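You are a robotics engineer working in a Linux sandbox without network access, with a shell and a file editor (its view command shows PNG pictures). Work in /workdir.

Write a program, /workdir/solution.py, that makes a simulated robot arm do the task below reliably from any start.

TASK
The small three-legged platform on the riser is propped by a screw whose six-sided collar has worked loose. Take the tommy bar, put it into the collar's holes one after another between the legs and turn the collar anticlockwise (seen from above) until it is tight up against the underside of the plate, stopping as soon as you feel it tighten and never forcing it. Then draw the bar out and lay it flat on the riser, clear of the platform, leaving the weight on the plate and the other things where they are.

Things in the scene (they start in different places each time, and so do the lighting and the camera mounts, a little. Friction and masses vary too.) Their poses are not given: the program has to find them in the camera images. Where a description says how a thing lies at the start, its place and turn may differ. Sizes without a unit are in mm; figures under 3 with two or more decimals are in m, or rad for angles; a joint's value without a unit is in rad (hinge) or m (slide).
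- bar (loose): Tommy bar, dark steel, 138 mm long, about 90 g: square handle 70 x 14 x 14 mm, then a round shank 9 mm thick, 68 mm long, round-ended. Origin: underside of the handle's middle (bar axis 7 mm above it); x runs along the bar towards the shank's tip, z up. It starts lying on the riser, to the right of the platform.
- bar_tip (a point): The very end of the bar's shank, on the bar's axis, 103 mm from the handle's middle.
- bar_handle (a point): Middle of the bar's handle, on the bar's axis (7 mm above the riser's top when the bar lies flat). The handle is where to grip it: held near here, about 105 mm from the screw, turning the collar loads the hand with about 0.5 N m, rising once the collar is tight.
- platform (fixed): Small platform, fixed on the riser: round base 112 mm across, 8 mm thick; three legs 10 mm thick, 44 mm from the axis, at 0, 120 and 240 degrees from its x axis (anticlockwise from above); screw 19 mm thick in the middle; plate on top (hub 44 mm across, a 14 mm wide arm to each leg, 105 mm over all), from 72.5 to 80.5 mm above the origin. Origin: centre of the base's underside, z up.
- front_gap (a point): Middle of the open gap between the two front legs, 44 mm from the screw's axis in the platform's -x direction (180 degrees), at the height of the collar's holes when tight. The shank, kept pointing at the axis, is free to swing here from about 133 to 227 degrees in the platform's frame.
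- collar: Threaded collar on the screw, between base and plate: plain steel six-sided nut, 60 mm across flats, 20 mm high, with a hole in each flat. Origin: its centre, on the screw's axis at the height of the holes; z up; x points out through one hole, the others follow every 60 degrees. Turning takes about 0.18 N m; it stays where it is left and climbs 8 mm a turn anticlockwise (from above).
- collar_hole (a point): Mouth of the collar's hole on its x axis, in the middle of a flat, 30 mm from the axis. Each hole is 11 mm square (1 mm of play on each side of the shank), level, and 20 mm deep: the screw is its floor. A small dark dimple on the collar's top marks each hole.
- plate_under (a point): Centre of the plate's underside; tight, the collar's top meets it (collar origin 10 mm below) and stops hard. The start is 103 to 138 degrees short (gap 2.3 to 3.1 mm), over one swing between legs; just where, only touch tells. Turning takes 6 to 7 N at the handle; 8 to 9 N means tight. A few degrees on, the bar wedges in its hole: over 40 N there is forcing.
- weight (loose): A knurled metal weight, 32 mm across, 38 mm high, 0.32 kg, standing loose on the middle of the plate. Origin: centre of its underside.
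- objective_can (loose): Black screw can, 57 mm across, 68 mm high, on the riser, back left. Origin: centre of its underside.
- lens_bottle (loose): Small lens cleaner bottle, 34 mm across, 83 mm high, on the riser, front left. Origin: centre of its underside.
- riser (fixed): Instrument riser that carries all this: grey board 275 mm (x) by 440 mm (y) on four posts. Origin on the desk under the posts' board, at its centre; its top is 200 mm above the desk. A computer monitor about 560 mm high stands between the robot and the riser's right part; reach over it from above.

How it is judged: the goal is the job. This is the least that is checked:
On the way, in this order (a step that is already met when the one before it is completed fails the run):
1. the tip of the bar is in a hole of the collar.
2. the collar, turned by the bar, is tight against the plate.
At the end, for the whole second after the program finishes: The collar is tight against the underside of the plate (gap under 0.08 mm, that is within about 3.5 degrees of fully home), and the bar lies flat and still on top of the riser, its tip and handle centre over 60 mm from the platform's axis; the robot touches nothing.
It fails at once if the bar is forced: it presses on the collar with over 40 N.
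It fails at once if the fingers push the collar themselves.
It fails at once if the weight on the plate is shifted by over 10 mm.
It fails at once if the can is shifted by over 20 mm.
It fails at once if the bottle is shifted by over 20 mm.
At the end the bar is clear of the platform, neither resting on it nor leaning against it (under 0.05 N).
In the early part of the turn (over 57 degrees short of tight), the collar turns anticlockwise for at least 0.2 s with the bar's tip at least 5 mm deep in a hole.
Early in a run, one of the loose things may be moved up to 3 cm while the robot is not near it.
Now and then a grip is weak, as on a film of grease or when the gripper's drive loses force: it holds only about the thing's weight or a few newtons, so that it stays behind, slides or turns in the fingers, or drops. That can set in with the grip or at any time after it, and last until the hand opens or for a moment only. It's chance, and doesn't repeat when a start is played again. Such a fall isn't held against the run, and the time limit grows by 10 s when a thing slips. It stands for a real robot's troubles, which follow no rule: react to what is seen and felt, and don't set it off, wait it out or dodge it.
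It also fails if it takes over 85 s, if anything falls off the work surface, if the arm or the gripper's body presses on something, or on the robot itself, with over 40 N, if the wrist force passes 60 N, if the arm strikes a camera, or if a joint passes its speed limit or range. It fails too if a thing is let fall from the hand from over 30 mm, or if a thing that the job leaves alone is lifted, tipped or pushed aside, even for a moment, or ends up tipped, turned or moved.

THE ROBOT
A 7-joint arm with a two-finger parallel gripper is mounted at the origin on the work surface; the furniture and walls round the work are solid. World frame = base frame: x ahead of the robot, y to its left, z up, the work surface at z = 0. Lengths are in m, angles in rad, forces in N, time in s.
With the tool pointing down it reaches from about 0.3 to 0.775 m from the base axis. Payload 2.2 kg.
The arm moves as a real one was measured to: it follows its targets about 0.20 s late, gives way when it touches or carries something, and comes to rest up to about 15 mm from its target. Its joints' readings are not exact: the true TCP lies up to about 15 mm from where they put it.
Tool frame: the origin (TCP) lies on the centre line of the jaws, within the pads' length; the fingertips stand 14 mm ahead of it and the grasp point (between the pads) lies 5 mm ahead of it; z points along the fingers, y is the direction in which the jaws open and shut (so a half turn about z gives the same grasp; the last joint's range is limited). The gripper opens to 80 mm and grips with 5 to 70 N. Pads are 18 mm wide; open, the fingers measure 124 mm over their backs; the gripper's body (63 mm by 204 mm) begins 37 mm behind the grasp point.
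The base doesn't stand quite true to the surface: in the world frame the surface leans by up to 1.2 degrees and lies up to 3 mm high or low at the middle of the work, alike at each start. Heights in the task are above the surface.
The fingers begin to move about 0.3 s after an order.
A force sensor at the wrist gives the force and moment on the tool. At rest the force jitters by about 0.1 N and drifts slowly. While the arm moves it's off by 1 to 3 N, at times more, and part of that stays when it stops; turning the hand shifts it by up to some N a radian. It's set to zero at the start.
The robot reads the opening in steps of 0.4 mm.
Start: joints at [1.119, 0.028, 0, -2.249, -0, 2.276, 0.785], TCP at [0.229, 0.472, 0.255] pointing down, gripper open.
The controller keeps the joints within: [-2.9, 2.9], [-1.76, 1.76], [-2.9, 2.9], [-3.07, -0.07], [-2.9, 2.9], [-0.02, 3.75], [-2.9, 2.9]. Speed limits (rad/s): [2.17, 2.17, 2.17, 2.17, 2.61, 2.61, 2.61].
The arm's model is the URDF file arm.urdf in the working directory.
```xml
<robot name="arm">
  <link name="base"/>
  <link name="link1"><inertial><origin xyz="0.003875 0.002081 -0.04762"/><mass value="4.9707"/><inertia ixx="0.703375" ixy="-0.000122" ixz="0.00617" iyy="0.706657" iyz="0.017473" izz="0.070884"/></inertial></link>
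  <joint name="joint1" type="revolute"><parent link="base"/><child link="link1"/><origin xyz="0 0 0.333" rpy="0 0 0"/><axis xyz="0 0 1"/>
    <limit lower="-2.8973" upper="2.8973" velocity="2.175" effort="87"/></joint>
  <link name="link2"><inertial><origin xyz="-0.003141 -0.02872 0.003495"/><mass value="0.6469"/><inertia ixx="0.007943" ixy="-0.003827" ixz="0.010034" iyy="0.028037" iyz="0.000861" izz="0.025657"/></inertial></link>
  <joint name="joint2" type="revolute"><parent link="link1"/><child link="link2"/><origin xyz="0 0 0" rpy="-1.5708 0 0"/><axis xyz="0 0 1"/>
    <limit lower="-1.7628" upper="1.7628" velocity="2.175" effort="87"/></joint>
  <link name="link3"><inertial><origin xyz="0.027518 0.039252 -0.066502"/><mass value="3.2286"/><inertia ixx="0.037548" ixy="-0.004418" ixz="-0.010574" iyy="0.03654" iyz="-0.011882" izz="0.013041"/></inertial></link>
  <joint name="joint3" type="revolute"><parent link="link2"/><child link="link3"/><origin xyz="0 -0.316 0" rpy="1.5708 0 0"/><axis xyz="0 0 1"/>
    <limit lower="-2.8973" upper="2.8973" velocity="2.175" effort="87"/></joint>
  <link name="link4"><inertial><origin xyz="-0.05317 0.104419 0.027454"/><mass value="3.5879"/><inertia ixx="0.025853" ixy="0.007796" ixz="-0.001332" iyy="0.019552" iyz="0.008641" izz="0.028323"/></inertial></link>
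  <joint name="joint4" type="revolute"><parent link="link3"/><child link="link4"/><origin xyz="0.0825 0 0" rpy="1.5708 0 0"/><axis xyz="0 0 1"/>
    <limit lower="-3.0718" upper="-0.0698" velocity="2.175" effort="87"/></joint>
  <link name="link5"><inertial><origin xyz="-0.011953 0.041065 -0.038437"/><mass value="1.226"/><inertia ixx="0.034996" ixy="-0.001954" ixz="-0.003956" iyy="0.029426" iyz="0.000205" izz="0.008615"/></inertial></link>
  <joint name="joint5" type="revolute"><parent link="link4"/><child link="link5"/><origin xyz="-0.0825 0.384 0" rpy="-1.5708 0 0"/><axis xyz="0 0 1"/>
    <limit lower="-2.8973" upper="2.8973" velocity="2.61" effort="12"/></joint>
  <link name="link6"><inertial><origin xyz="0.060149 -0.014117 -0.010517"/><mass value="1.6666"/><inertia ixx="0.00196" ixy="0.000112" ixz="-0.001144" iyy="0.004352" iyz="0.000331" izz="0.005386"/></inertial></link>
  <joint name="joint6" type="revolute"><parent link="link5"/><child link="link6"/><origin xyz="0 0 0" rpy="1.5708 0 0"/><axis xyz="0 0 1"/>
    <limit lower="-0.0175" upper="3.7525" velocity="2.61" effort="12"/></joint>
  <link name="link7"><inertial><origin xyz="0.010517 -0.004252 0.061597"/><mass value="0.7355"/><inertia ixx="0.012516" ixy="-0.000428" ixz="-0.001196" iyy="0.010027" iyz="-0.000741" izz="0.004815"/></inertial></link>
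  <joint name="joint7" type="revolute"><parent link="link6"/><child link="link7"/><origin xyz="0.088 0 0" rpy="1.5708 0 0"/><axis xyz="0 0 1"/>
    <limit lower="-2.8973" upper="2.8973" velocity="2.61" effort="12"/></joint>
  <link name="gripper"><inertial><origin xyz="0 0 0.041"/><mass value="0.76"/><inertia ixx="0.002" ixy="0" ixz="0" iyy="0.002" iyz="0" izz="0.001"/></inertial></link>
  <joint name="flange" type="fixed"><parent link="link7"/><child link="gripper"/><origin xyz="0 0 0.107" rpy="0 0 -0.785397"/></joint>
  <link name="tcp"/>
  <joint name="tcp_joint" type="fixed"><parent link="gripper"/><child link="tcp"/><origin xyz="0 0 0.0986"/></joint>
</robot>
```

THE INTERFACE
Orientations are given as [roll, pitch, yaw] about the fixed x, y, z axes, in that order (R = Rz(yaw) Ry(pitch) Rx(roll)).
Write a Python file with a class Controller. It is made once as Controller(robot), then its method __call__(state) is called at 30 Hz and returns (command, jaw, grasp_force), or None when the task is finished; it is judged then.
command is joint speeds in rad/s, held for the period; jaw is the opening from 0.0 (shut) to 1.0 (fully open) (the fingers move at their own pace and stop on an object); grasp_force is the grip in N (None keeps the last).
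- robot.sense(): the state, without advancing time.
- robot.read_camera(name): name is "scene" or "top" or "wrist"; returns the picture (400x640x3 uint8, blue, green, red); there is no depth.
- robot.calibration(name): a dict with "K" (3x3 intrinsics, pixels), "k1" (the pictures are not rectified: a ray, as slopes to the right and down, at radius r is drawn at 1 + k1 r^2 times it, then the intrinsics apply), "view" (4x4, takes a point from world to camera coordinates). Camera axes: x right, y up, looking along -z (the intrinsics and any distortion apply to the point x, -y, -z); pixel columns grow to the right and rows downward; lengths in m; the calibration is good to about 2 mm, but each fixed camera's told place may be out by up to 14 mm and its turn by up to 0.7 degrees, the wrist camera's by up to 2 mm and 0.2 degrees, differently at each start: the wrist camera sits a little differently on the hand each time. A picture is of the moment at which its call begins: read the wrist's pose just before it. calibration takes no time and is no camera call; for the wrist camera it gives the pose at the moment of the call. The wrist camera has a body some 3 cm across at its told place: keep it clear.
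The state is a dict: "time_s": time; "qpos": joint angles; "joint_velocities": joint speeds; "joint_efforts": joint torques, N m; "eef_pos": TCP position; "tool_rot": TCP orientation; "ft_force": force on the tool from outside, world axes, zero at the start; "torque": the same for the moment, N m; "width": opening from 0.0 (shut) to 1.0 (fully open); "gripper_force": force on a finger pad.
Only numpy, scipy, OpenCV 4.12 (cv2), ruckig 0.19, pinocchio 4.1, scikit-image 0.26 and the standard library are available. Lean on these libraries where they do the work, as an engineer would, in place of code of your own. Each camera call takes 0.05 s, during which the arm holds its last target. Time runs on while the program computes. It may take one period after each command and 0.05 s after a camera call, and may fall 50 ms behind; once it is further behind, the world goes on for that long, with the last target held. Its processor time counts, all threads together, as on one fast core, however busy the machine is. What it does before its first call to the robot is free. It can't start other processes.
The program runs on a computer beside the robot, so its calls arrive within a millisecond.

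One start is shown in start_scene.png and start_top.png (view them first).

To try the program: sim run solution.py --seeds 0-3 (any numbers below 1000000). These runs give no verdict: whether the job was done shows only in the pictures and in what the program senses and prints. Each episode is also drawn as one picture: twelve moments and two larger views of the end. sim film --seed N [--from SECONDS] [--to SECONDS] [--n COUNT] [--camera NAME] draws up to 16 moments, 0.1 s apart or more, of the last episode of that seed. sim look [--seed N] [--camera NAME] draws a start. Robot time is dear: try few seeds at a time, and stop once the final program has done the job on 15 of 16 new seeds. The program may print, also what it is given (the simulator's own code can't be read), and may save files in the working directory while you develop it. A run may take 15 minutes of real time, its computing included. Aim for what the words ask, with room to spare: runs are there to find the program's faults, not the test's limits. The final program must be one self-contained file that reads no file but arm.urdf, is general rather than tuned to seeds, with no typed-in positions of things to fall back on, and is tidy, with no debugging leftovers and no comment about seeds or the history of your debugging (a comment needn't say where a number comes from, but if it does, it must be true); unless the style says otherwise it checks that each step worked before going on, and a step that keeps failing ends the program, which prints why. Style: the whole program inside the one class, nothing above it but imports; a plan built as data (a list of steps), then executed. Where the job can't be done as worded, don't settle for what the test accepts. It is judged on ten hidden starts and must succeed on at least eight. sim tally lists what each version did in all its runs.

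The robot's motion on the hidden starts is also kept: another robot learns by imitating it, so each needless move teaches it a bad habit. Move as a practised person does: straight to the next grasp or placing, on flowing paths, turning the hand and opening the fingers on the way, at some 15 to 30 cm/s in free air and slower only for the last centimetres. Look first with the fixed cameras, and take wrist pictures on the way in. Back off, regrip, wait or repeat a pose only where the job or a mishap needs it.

View /workdir/start_scene.png

View /workdir/start_top.png

```bash
cd /workdir; ls -la; sim --help; sim run --help; sim look --help; sim film --help; nproc; python -V
```

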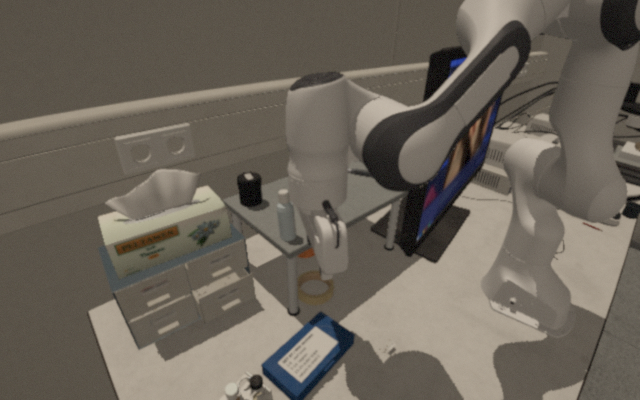

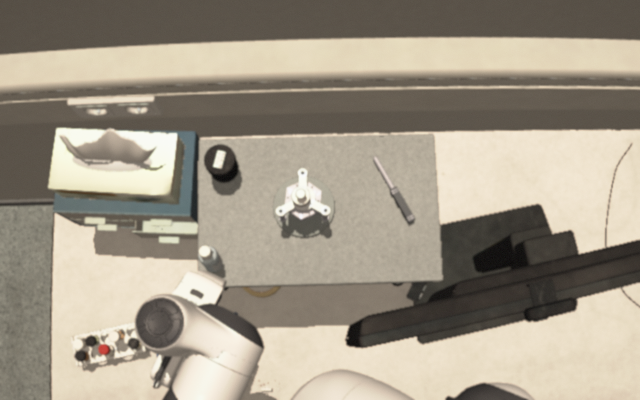

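```text
total 692
drwxr-xr-x  3 agent agent   4096 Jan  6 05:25 .
drwxr-xr-x 23 root  root    4096 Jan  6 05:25 ..
-rw-r--r--  1 agent agent   3571 Jan  1  1970 arm.urdf
drwxr-xr-x  2 agent agent   4096 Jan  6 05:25 pics
-rw-r--r--  1 agent agent 385381 Jan  1  1970 start_scene.png
-rw-r--r--  1 agent agent 302059 Jan  1  1970 start_top.png
usage: sim [-h] {run,look,film,tally} ...

positional arguments:
  {run,look,film,tally}

options:
  -h, --help            show this help message and exit
usage: sim run [-h] [--seeds SEEDS] [--film] program

positional arguments:
  program

options:
  -h, --help     show this help message and exit
  --seeds SEEDS
  --film
usage: sim look [-h] [--seed SEED] [--camera CAMERA]

options:
  -h, --help       show this help message and exit
  --seed SEED
  --camera CAMERA
usage: sim film [-h] [--seed SEED] [--from START] [--to STOP] [--n N]
                [--camera CAMERA]

options:
  -h, --help       show this help message and exit
  --seed SEED
  --from START
  --to STOP
  --n N
  --camera CAMERA
4
Python 3.13.15
```

```bash
cd /workdir; mkdir -p dev; cat > dev/probe.py <<'E'
import numpy as np, cv2, pickle, time
class Controller:
    def __init__(s, robot):
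        s.r=robot
    def __call__(s, st):
        np.set_printoptions(precision=4,suppress=True)
        print(st)
        d={'st':st}
        for n in ('scene','top','wrist'):
            c=s.r.calibration(n); print(n,c); print(np.linalg.inv(c['view']))
            d[n]=(s.r.read_camera(n),c)
        pickle.dump(d,open('/workdir/dev/probe_%d.pkl'%(time.time()*1000),'wb'))
        return None
E
sim run dev/probe.py --seeds 0-0; ls -la pics dev; for s in 1 2 3; do sim look --seed $s --camera top; done; sim tally
```

```text
seed 0: ran (1.45 s)
  peaks (forces smoothed over 0.04 s; joint_speed as a share of its limit): {'wrist_N': 0.03, 'joint_speed': 0.0}
  printed:
    {'time_s': 0.0, 'qpos': array([ 1.1189,  0.0273,  0.0001, -2.2484, -0.    ,  2.2763,  0.7854]), 'joint_velocities': array([-0.0007, -0.0002, -0.0006,  0.0003,  0.0005,  0.0014,  0.0001]), 'joint_efforts': array([ -0.2355, -28.6686,  -0.179 ,  20.8924,   0.4792,   2.2555,
            -0.0146]), 'eef_pos': array([0.2293, 0.4725, 0.2551]), 'tool_rot': array([-3.1416, -0.0007,  1.119 ]), 'ft_force': array([0., 0., 0.]), 'torque': array([-0.0031, -0.002 , -0.0046]), 'gripper_force': 0.0, 'width': 0.9988819875776397}
    scene {'K': array([[322.2181,   0.    , 324.016 ],
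           [  0.    , 322.2181, 199.7951],
           [  0.    ,   0.    ,   1.    ]]), 'k1': -0.06299316803755639, 'view': array([[-0.7029, -0.7113, -0.0053,  0.4661],
           [ 0.3547, -0.357 ,  0.8641, -0.2189],
           [-0.6165,  0.6055,  0.5032, -0.7995],
           [ 0.    ,  0.    ,  0.    ,  1.    ]])}
    [[-0.7029  0.3547 -0.6165 -0.0876]
     [-0.7113 -0.357   0.6055  0.7375]
     [-0.0053  0.8641  0.5032  0.594 ]
     [ 0.      0.      0.      1.    ]]
    top {'K': array([[714.7761,   0.    , 323.5502],
           [  0.    , 714.7761, 202.1055],
           [  0.    ,   0.    ,   1.    ]]), 'k1': -0.22558304812387542, 'view': array([[-0.003 , -0.9999,  0.0153,  0.2679],
           [ 0.987 , -0.0005,  0.1606, -0.4874],
           [-0.1605,  0.0156,  0.9869, -1.4218],
           [ 0.    ,  0.    ,  0.    ,  1.    ]])}
    [[-0.003   0.987  -0.1605  0.2537]
     [-0.9999 -0.0005  0.0156  0.2897]
     [ 0.0153  0.1606  0.9869  1.4773]
     [ 0.      0.      0.      1.    ]]
    wrist {'K': array([[306.1631,   0.    , 315.9634],
           [  0.    , 306.1631, 199.645 ],
           [  0.    ,   0.    ,   1.    ]]), 'k1': -0.02642482211814401, 'view': array([[ 0.8999, -0.4361,  0.    ,  0.0086],
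           [ 0.4091,  0.8443, -0.3462, -0.4485],
           [ 0.1509,  0.3115,  0.9382, -0.5207],
           [ 0.    ,  0.    ,  0.    ,  1.    ]])}
    [[ 0.8999  0.4091  0.1509  0.2543]
     [-0.4361  0.8443  0.3115  0.5447]
     [ 0.     -0.3462  0.9382  0.3332]
     [ 0.      0.      0.      1.    ]]
1 run
dev:
total 2264
drwxr-xr-x 2 agent agent    4096 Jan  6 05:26 .
drwxr-xr-x 4 agent agent    4096 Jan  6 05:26 ..
-rw-r--r-- 1 agent agent     481 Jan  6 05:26 probe.py
-rw-r--r-- 1 agent agent 2305815 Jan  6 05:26 probe_1799213181755.pkl

pics:
total 8
drwxr-xr-x 2 agent agent 4096 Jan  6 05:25 .
drwxr-xr-x 4 agent agent 4096 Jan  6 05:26 ..
picture: /workdir/pics/look_1.png
picture: /workdir/pics/look_2.png
picture: /workdir/pics/look_3.png
version 1, dev/probe.py: 1 runs, on seeds 0; peak wrist force 0 N, highest fall 0 mm, largest shift of a thing to be left alone 0 mm
The program as it stands hasn't run.
```

```bash
cd /workdir; python -c "
import pickle,glob,cv2,numpy as np
d=pickle.load(open(glob.glob('dev/probe_*.pkl')[0],'rb'))
cv2.imwrite('dev/w.png',cv2.resize(d['wrist'][0],None,fx=2,fy=2,interpolation=cv2.INTER_CUBIC))
ims=[d['top'][0]]+[cv2.imread('pics/look_%d.png'%i) for i in (1,2,3)]
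print([i.shape for i in ims])
c=[cv2.resize(i[110:360,170:490],None,fx=2.8,fy=2.8,interpolation=cv2.INTER_CUBIC) for i in ims]
cv2.imwrite('dev/t.png',np.vstack([np.hstack(c[:2]),np.hstack(c[2:])]))
"
```

View /workdir/dev/t.png

View /workdir/dev/w.png

```text
[(400, 640, 3), (400, 640, 3), (400, 640, 3), (400, 640, 3)]
```

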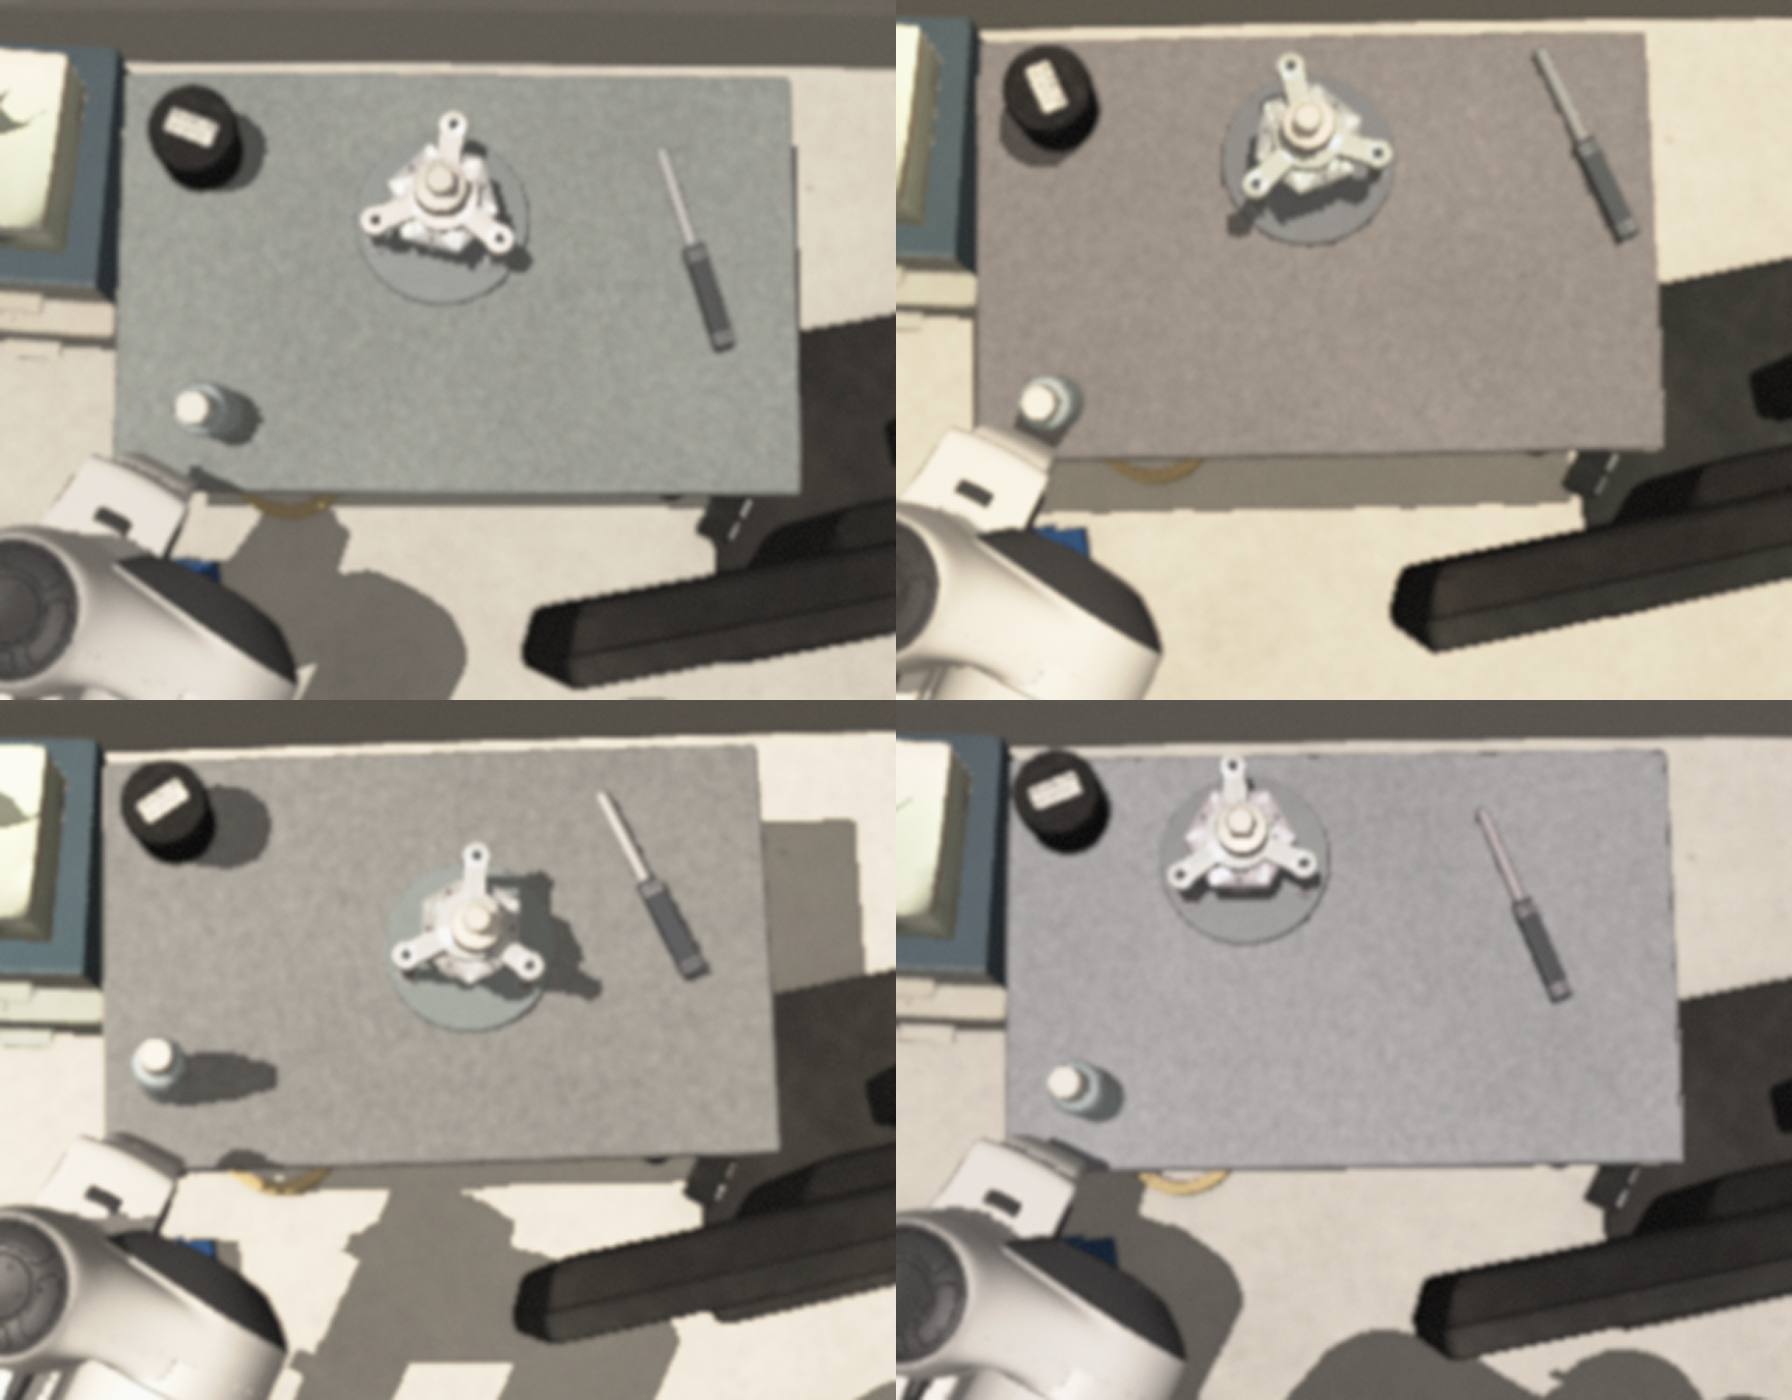

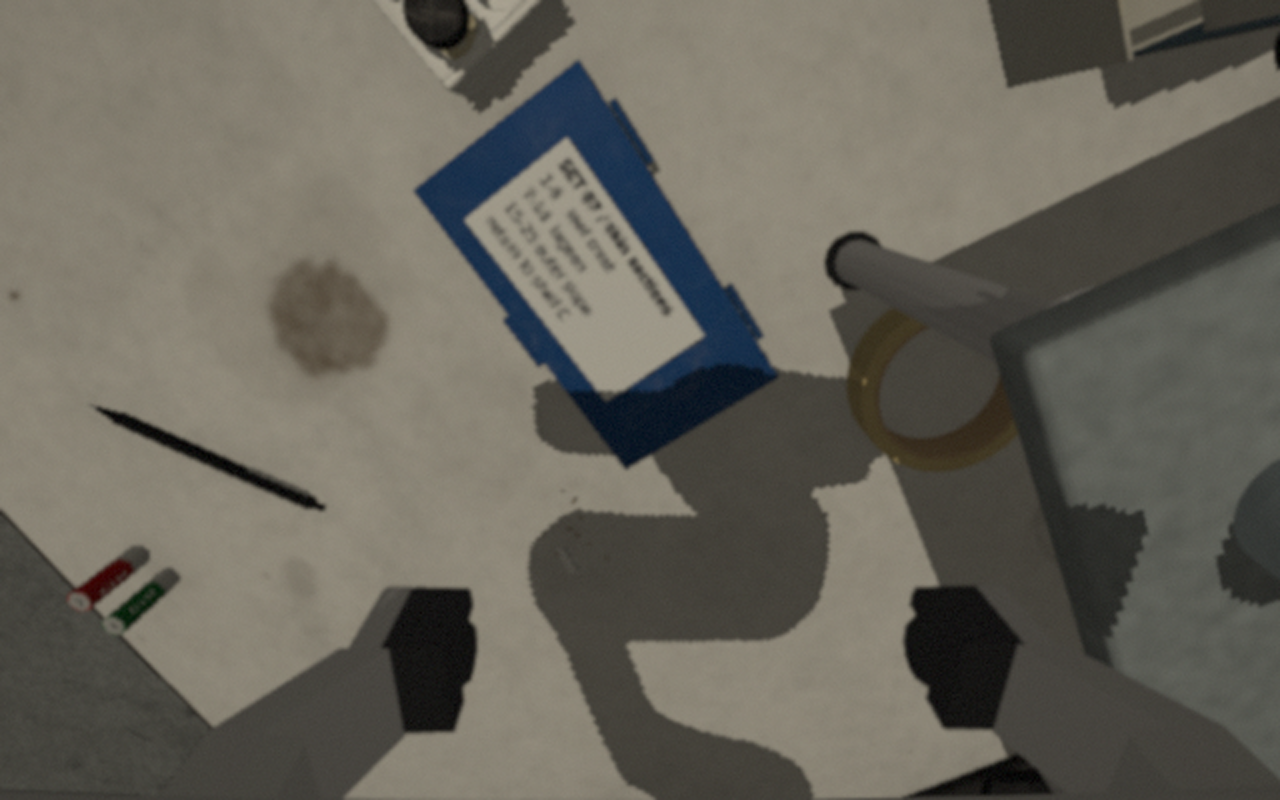

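```bash
cd /workdir; cat > dev/u.py <<'E'
import numpy as np, cv2, pickle, glob
np.set_printoptions(precision=4,suppress=True,linewidth=160)
def ray(c,uv):
    K=c['K'];d=np.array([(uv[0]-K[0,2])/K[0,0],(uv[1]-K[1,2])/K[1,1]]);u=d.copy()
    for _ in range(20): u=d/(1+c['k1']*(u@u))
    T=np.linalg.inv(c['view']); v=T[:3,:3]@np.array([u[0],-u[1],-1]); return T[:3,3],v/np.linalg.norm(v)
def onz(c,uv,z):
    o,v=ray(c,uv); return o+v*(z-o[2])/v[2]
def proj(c,P):
    P=np.atleast_2d(P);p=P@c['view'][:3,:3].T+c['view'][:3,3]
    u=np.c_[p[:,0],-p[:,1]]/-p[:,2:3]; u=u*(1+c['k1']*(u**2).sum(1,keepdims=True))
    return u*np.diag(c['K'])[:2]+c['K'][:2,2]
E
python -c "
from dev.u import *
d=pickle.load(open(glob.glob('dev/probe_*.pkl')[0],'rb'))
cv2.imwrite('dev/s.png',cv2.resize(np.uint8(255*(d['scene'][0]/255)**.6),None,fx=3,fy=3,interpolation=cv2.INTER_CUBIC))
cv2.imwrite('dev/t.png',cv2.resize(np.uint8(255*(d['top'][0]/255)**.6),None,fx=3,fy=3,interpolation=cv2.INTER_CUBIC))
c=d['top'][1]
for p in [(215,136),(452,138),(456,286),(210,286),(423,216),(406,163)]: print(p,onz(c,p,.2))
print(onz(c,(328,181),.28))
"
```

View /workdir/dev/s.png

View /workdir/dev/t.png

```text
(215, 136) [0.5853 0.4698 0.2   ]
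(452, 138) [0.5821 0.0303 0.2   ]
(456, 286) [0.3082 0.0314 0.2   ]
(210, 286) [0.3095 0.4731 0.2   ]
(423, 216) [0.4358 0.0889 0.2   ]
(406, 163) [0.5341 0.1179 0.2   ]
[0.4849 0.2632 0.28  ]
```

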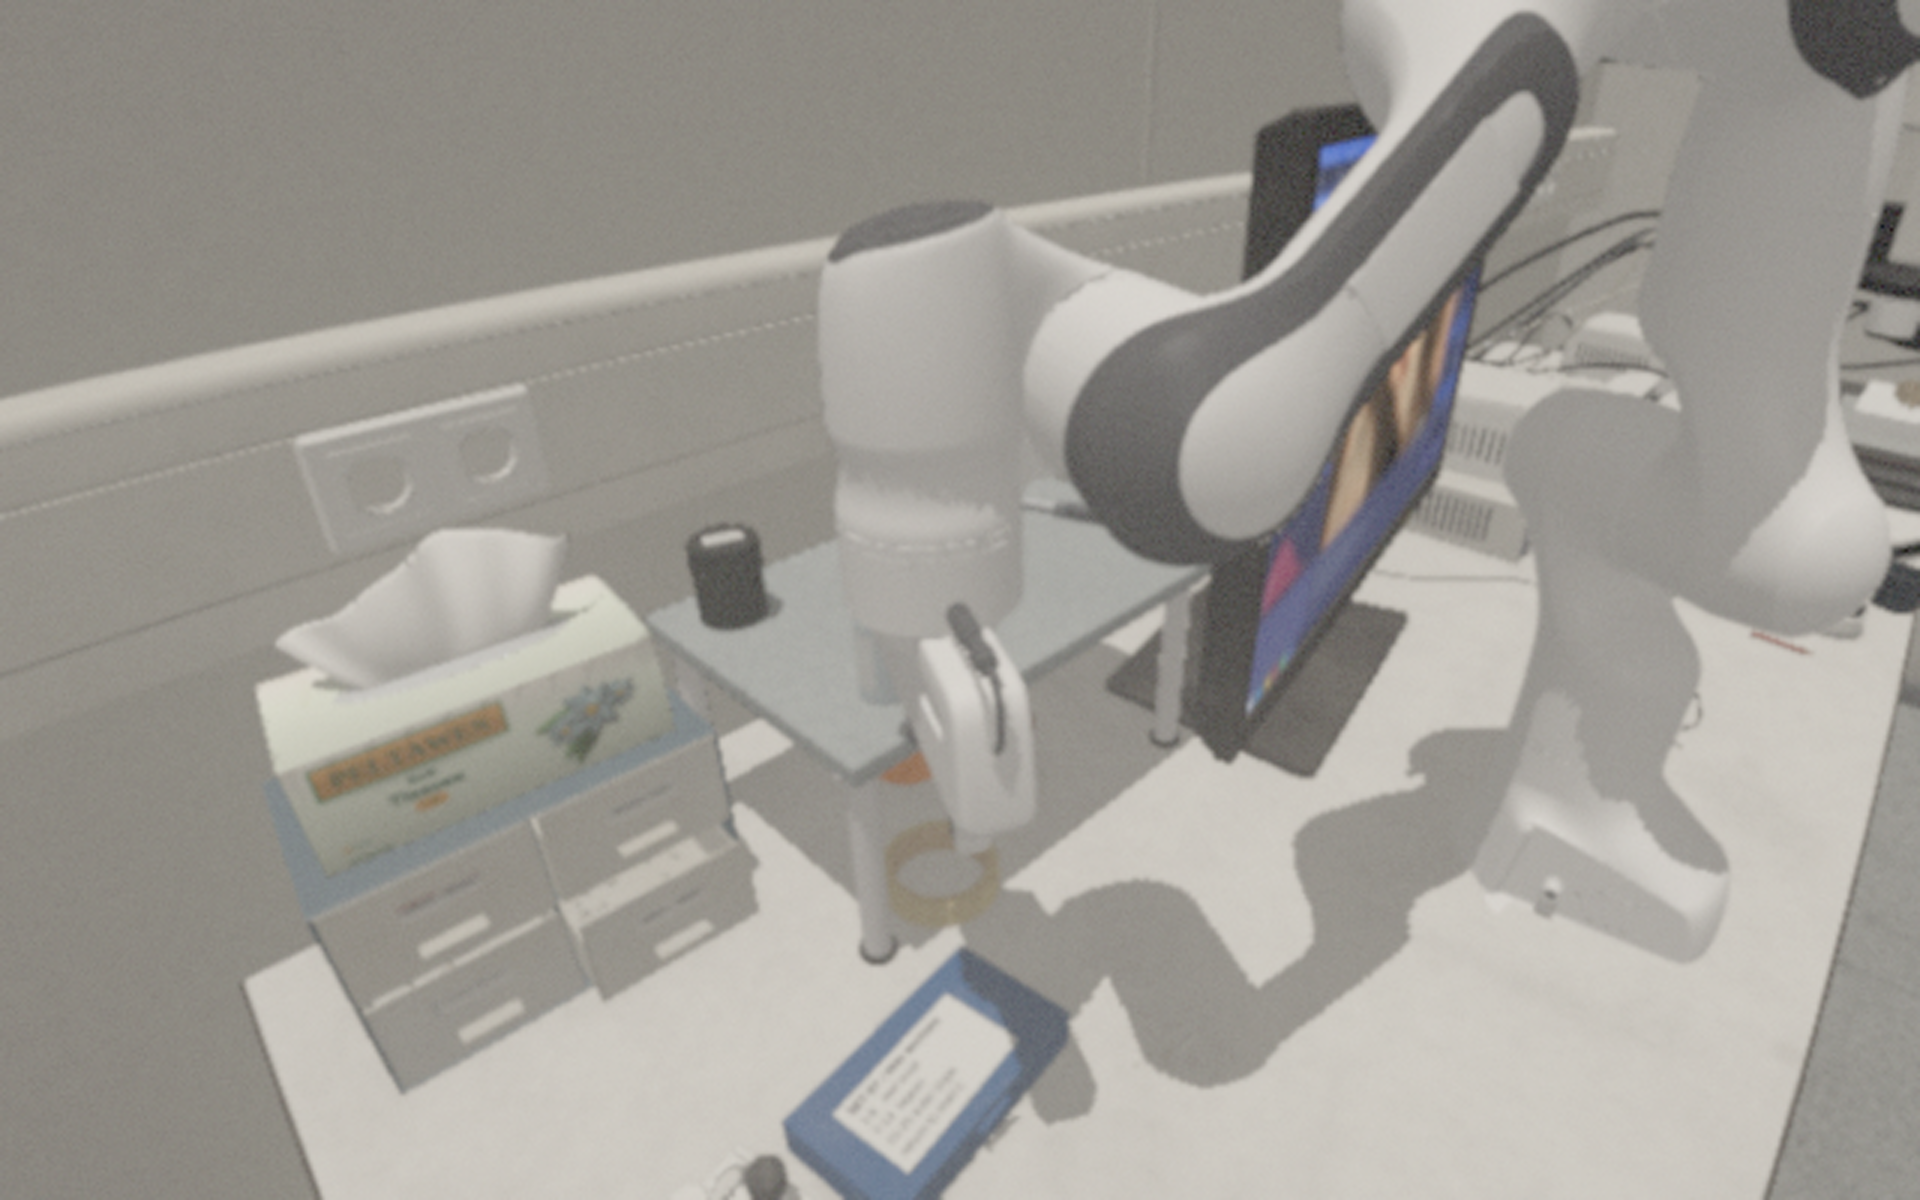

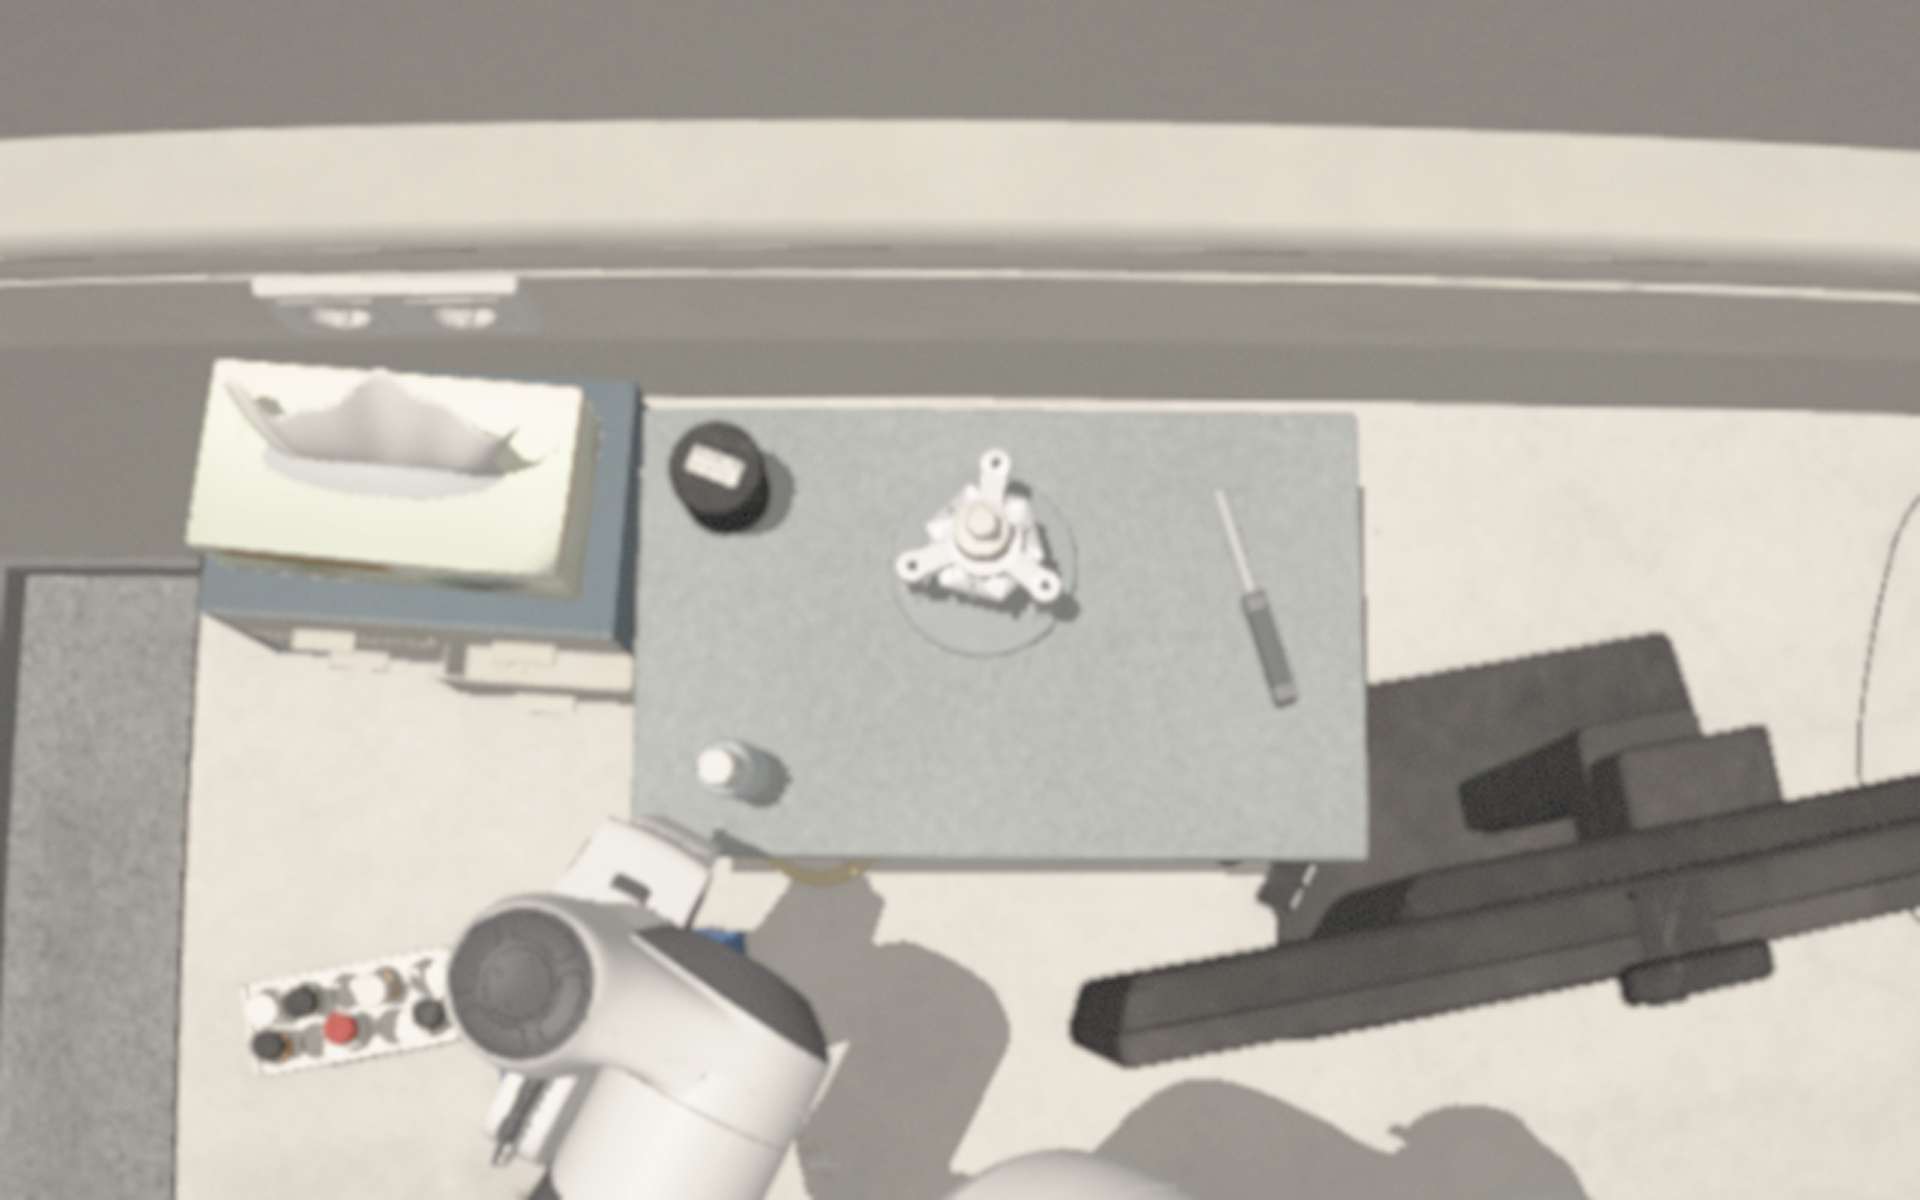

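```bash
cd /workdir; python -c "
from dev.u import *
d=pickle.load(open(glob.glob('dev/probe_*.pkl')[0],'rb'))
c=d['top'][1];s=d['scene'][1]
f=lambda p:(np.array(p)-1)/3
def tri(a,b):
    o1,v1=ray(c,f(a));o2,v2=ray(s,f(b))
    t=np.linalg.lstsq(np.c_[v1,-v2],o2-o1,rcond=None)[0]
    return o1+t[0]*v1,o2+t[1]*v2
print(tri((1130,1066),(1295,110)));print(tri((1125,978),(1258,130)))
print(tri((1075,1035),(1228,762)));print(tri((1085,985),(1198,735)))
print(tri((1367,858),(1215,560)),tri((633,850),(853,768)),tri((645,410),(650,622)))
for p in [(1130,1066),(1125,978),(1915,930),(1915,780),(1625,1000),(1770,970),(1410,885)]: print(p,onz(c,f(p),.56),onz(c,f(p),.5))
for p in [(0,135),(900,120),(900,240),(900,275),(900,340)]: print(p,[onz(c,f(p),z) for z in (0,.2,.4)])
"
```

```text
(array([0.206 , 0.2091, 0.5648]), array([0.2007, 0.2062, 0.5653]))
(array([0.243 , 0.2098, 0.5524]), array([0.2258, 0.1997, 0.5534]))
(array([0.2022, 0.2038, 0.1122]), array([0.1862, 0.1947, 0.1134]))
(array([0.2338, 0.1976, 0.1174]), array([0.2186, 0.1884, 0.1183]))
(array([0.3096, 0.0287, 0.1806]), array([0.3141, 0.0315, 0.1803])) (array([0.315 , 0.4723, 0.1981]), array([0.3041, 0.4601, 0.1959])) (array([0.5875, 0.472 , 0.1888]), array([0.5776, 0.4557, 0.184 ]))
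(1130, 1066) [0.2057 0.2087 0.56  ] [0.2026 0.2034 0.5   ]
(1125, 978) [0.2431 0.2105 0.56  ] [0.2424 0.2053 0.5   ]
(1915, 930) [ 0.2555 -0.1489  0.56  ] [ 0.2556 -0.1776  0.5   ]
(1915, 780) [ 0.3234 -0.1521  0.56  ] [ 0.3279 -0.181   0.5   ]
(1625, 1000) [ 0.2294 -0.0089  0.56  ] [ 0.2278 -0.0285  0.5   ]
(1770, 970) [ 0.2403 -0.0771  0.56  ] [ 0.2394 -0.1011  0.5   ]
(1410, 885) [0.2814 0.0864 0.56  ] [0.2832 0.0731 0.5   ]
(0, 135) [array([0.8632, 1.0144, 0.    ]), array([0.7807, 0.9163, 0.2   ]), array([0.6981, 0.8182, 0.4   ])]
(900, 120) [array([ 0.8563,  0.3179, -0.    ]), array([0.7747, 0.3141, 0.2   ]), array([0.6931, 0.3103, 0.4   ])]
(900, 240) [array([0.763 , 0.3174, 0.    ]), array([0.694 , 0.3137, 0.2   ]), array([0.6251, 0.3099, 0.4   ])]
(900, 275) [array([0.7364, 0.3173, 0.    ]), array([0.671 , 0.3136, 0.2   ]), array([0.6057, 0.3098, 0.4   ])]
(900, 340) [array([0.6876, 0.3171, 0.    ]), array([0.6288, 0.3134, 0.2   ]), array([0.5701, 0.3097, 0.4   ])]
```

```bash
cd /workdir; cat > dev/col.py <<'E'
from dev.u import *
import pinocchio as pin
from scipy.optimize import minimize
from scipy.spatial.transform import Rotation as Ro
m=pin.buildModelFromUrdf('arm.urdf');D=m.createData();F=m.getFrameId('tcp')
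S={2:[(0,0,.03,.06),(0,0,.08,.06),(0,-.12,0,.06),(0,-.17,0,.06)],
3:[(0,0,-.06,.055),(0,0,-.1,.06),(.08,.06,0,.055),(.08,.02,0,.055),(.04,.03,-.03,.055)],
4:[(0,0,.02,.055),(0,0,.06,.055),(-.08,.095,0,.06),(-.08,.06,0,.055),(-.04,.03,.03,.055)],
5:[(0,.055,0,.055),(0,.075,0,.055),(0,0,-.22,.06),(0,.04,-.18,.05),(0,.07,-.14,.035),(0,.08,-.11,.035),(0,.085,-.08,.035),(0,.085,-.05,.04)],
6:[(0,0,0,.055),(.08,.03,0,.055),(.08,-.01,0,.055)],
7:[(0,0,.07,.05),(.04,.04,.085,.035)]+[(s*.7071,-s*.7071*-1*-1*-1,.14,.035) for s in (-.075,-.035,0,.035,.075)]}
def sph(q):
    pin.framesForwardKinematics(m,D,q)
    return np.vstack([np.c_[np.array(v)[:,:3]@D.oMi[j].rotation.T+D.oMi[j].translation,np.array(v)[:,3]] for j,v in S.items()])
a=np.radians(9); u=np.array([np.sin(a),-np.cos(a),0]); n=np.array([np.cos(a),np.sin(a),0]); o=np.array([.2,.212,0])
def box(P,lo,hi):
    L=(P-o)@np.c_[u,n,[0,0,1]]; d=np.maximum(np.array(lo)-L,L-np.array(hi))
    return np.linalg.norm(np.maximum(d,0),axis=1)+np.minimum(d.max(1),0)
def clr(q):
    s=sph(q); return np.minimum(box(s[:,:3],(0,0,.1),(.7,.045,.565)),box(s[:,:3],(.12,0,.1),(.6,.07,.5)))-s[:,3]
def Rt(yaw,pitch,roll=0): return Ro.from_euler('ZYX',[yaw,-pitch,np.pi+roll]).as_matrix()
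lo=m.lowerPositionLimit+.1;hi=m.upperPositionLimit-.1
def best(p,R,N=12,q0=None):
    out=[];rg=np.random.default_rng(0)
    def eq(x):
        pin.framesForwardKinematics(m,D,x[:7]);T=D.oMf[F]
        return np.r_[T.translation-p,pin.log3(R.T@T.rotation)]
    for i in range(N):
        q=np.clip(np.array([1.1,.3,0,-2,0,2.2,.8])+rg.normal(size=7)*.7,lo,hi) if q0 is None else q0
        r=minimize(lambda x:-x[7],np.r_[q,0],method='SLSQP',bounds=list(zip(lo,hi))+[(-1,.2)],constraints=[dict(type='eq',fun=eq),dict(type='ineq',fun=lambda x:clr(x[:7])-x[7])],options=dict(maxiter=80))
        if np.abs(eq(r.x)).max()<1e-4: out.append((clr(r.x[:7]).min(),r.x[:7]))
    return max(out,key=lambda t:t[0]) if out else None
if __name__=='__main__':
    d=pickle.load(open(glob.glob('dev/probe_*.pkl')[0],'rb'))
    s=sph(d['st']['qpos']);ims=[]
    for k in('scene','top'):
        im=cv2.resize(d[k][0],None,fx=2,fy=2);c=d[k][1]
        for p in s:
            uv=proj(c,p[:3])[0]*2; z=-(c['view']@np.r_[p[:3],1])[2]
            cv2.circle(im,tuple(uv.astype(int)),int(2*c['K'][0,0]*p[3]/z),(0,255,0),1)
        ims.append(im)
    cv2.imwrite('dev/t.png',np.vstack(ims))
    for flip in (0,np.pi):
      for pit in (-30,-15,0,15,30):
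        print(flip,pit,best(np.array([.436,.089,.212]),Rt(.3,np.radians(pit))@Ro.from_euler('z',flip).as_matrix()))
    for ang in (130,155,180,205,230):
      for pit in (-15,0,15,30):
        t=np.radians(ang)
        print(ang,pit,best(np.array([.485+.11*np.cos(t),.263+.11*np.sin(t),.267]),Rt(t-np.pi,np.radians(pit)),5))
E
time python -m dev.col
```

View /workdir/dev/t.png

```text
0 -30 (np.float64(0.027796170958460917), array([-1.6776, -1.6628,  1.3527, -2.0258,  1.1007,  1.0213, -0.2478]))
0 -15 (np.float64(0.01113782468763913), array([-1.5463, -1.6331,  1.3418, -2.2303,  1.2533,  1.2034, -0.2183]))
0 0 (np.float64(0.011817510588325988), array([-1.4043, -1.5902,  1.352 , -2.4246,  1.4174,  1.4129, -0.2119]))
0 15 (np.float64(-0.011789126833018644), array([-1.2415, -1.4316,  1.3931, -2.5969,  1.5708,  1.7371, -0.2425]))
0 30 (np.float64(-0.03112368231395922), array([-1.0351, -0.8206,  1.3976, -2.705 ,  1.6685,  2.4569, -0.4427]))
3.141592653589793 -30 (np.float64(-0.01911867649301316), array([-0.9378,  0.4338,  1.2256, -2.1338, -0.3753,  1.7131, -2.1251]))
3.141592653589793 -15 (np.float64(-0.03825150429206641), array([-1.4057, -0.1668,  1.6047, -2.3538,  0.1558,  2.0914, -2.5744]))
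3.141592653589793 0 (np.float64(-0.0502379358223978), array([ 1.4357, -0.3473, -1.2562, -2.5316, -0.4778,  2.3608, -2.1056]))
3.141592653589793 15 (np.float64(-0.049066179366043364), array([ 0.2507, -0.1865, -0.0511, -2.7293,  0.0499,  2.8031, -2.5019]))
3.141592653589793 30 (np.float64(-0.04506634713491968), array([ 2.1968,  0.5432, -1.812 , -2.7008,  1.5644,  2.714 ,  2.6824]))
130 -15 (np.float64(0.10052388254299252), array([ 1.8508,  1.5469, -1.8909, -2.0552,  1.5708,  1.095 ,  1.4901]))
130 0 (np.float64(0.10296820567895415), array([ 2.0309,  1.3052, -1.7672, -2.0748,  1.244 ,  1.5326,  1.5815]))
130 15 (np.float64(0.1026651056310374), array([ 2.1725,  0.9224, -1.6031, -2.1288,  0.7452,  2.0063,  1.8702]))
130 30 (np.float64(0.10425794544220646), array([ 2.215 ,  0.7494, -1.5077, -2.1603,  0.2753,  2.1842,  2.2192]))
155 -15 (np.float64(0.08377837821922746), array([-1.3034, -1.6628,  1.1798, -2.1114,  1.4953,  0.9308,  0.9673]))
155 0 (np.float64(0.06622728668883515), array([-1.1227, -1.6628,  1.2121, -2.2136,  1.426 ,  1.2294,  1.0186]))
155 15 (np.float64(0.06335253593497456), array([-0.8757, -1.4025,  1.3465, -2.32  ,  1.2027,  1.7695,  1.1493]))
155 30 (np.float64(0.05235400162044314), array([-0.7336, -1.3276,  1.434 , -2.4086,  1.0581,  2.1302,  1.2985]))
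180 -15 (np.float64(0.07365347486573481), array([-1.2979, -1.6628,  1.1809, -2.151 ,  1.3307,  0.948 ,  0.4215]))
180 0 (np.float64(0.02905941223535375), array([-1.1004, -1.6628,  1.2027, -2.3273,  1.3803,  1.2412,  0.4847]))
180 15 (np.float64(0.010281159674723282), array([-0.8975, -1.6628,  1.2607, -2.4842,  1.4431,  1.5634,  0.5431]))
180 30 (np.float64(-0.00913810919130155), array([-0.7107, -1.6587,  1.364 , -2.6105,  1.5326,  1.9055,  0.595 ]))
205 -15 (np.float64(-0.01967316484274524), array([-0.491 , -0.1582,  0.9752, -2.3064,  0.1477,  1.9493,  0.737 ]))
205 0 (np.float64(0.013587673857503306), array([-1.1609, -1.6628,  1.1968, -2.3763,  1.3596,  1.2469, -0.0637]))
205 15 (np.float64(-0.03862836618973475), array([-0.9928, -1.6628,  1.2285, -2.5624,  1.5302,  1.4817, -0.0454]))
205 30 (np.float64(-0.05634997359533572), array([-0.701 , -1.2149,  1.2867, -2.7118,  1.5708,  2.1513, -0.0904]))
230 -15 (np.float64(-0.03346412857483669), array([ 1.5225, -0.1513, -1.0537, -2.2922, -0.2469,  1.9587,  0.5261]))
230 0 (np.float64(0.037340290051482546), array([-1.2881, -1.6628,  1.2003, -2.3482,  1.3716,  1.2436, -0.5977]))
230 15 (np.float64(-0.0011549631914565053), array([-1.1714, -1.5483,  1.2227, -2.5156,  1.5345,  1.4257, -0.6211]))
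230 30 (np.float64(-0.032236197740075405), array([-0.9279, -1.0559,  1.2143, -2.6542,  1.5709,  1.9504, -0.7249]))

real	0m8.725s
user	0m8.781s
sys	0m0.204s
```

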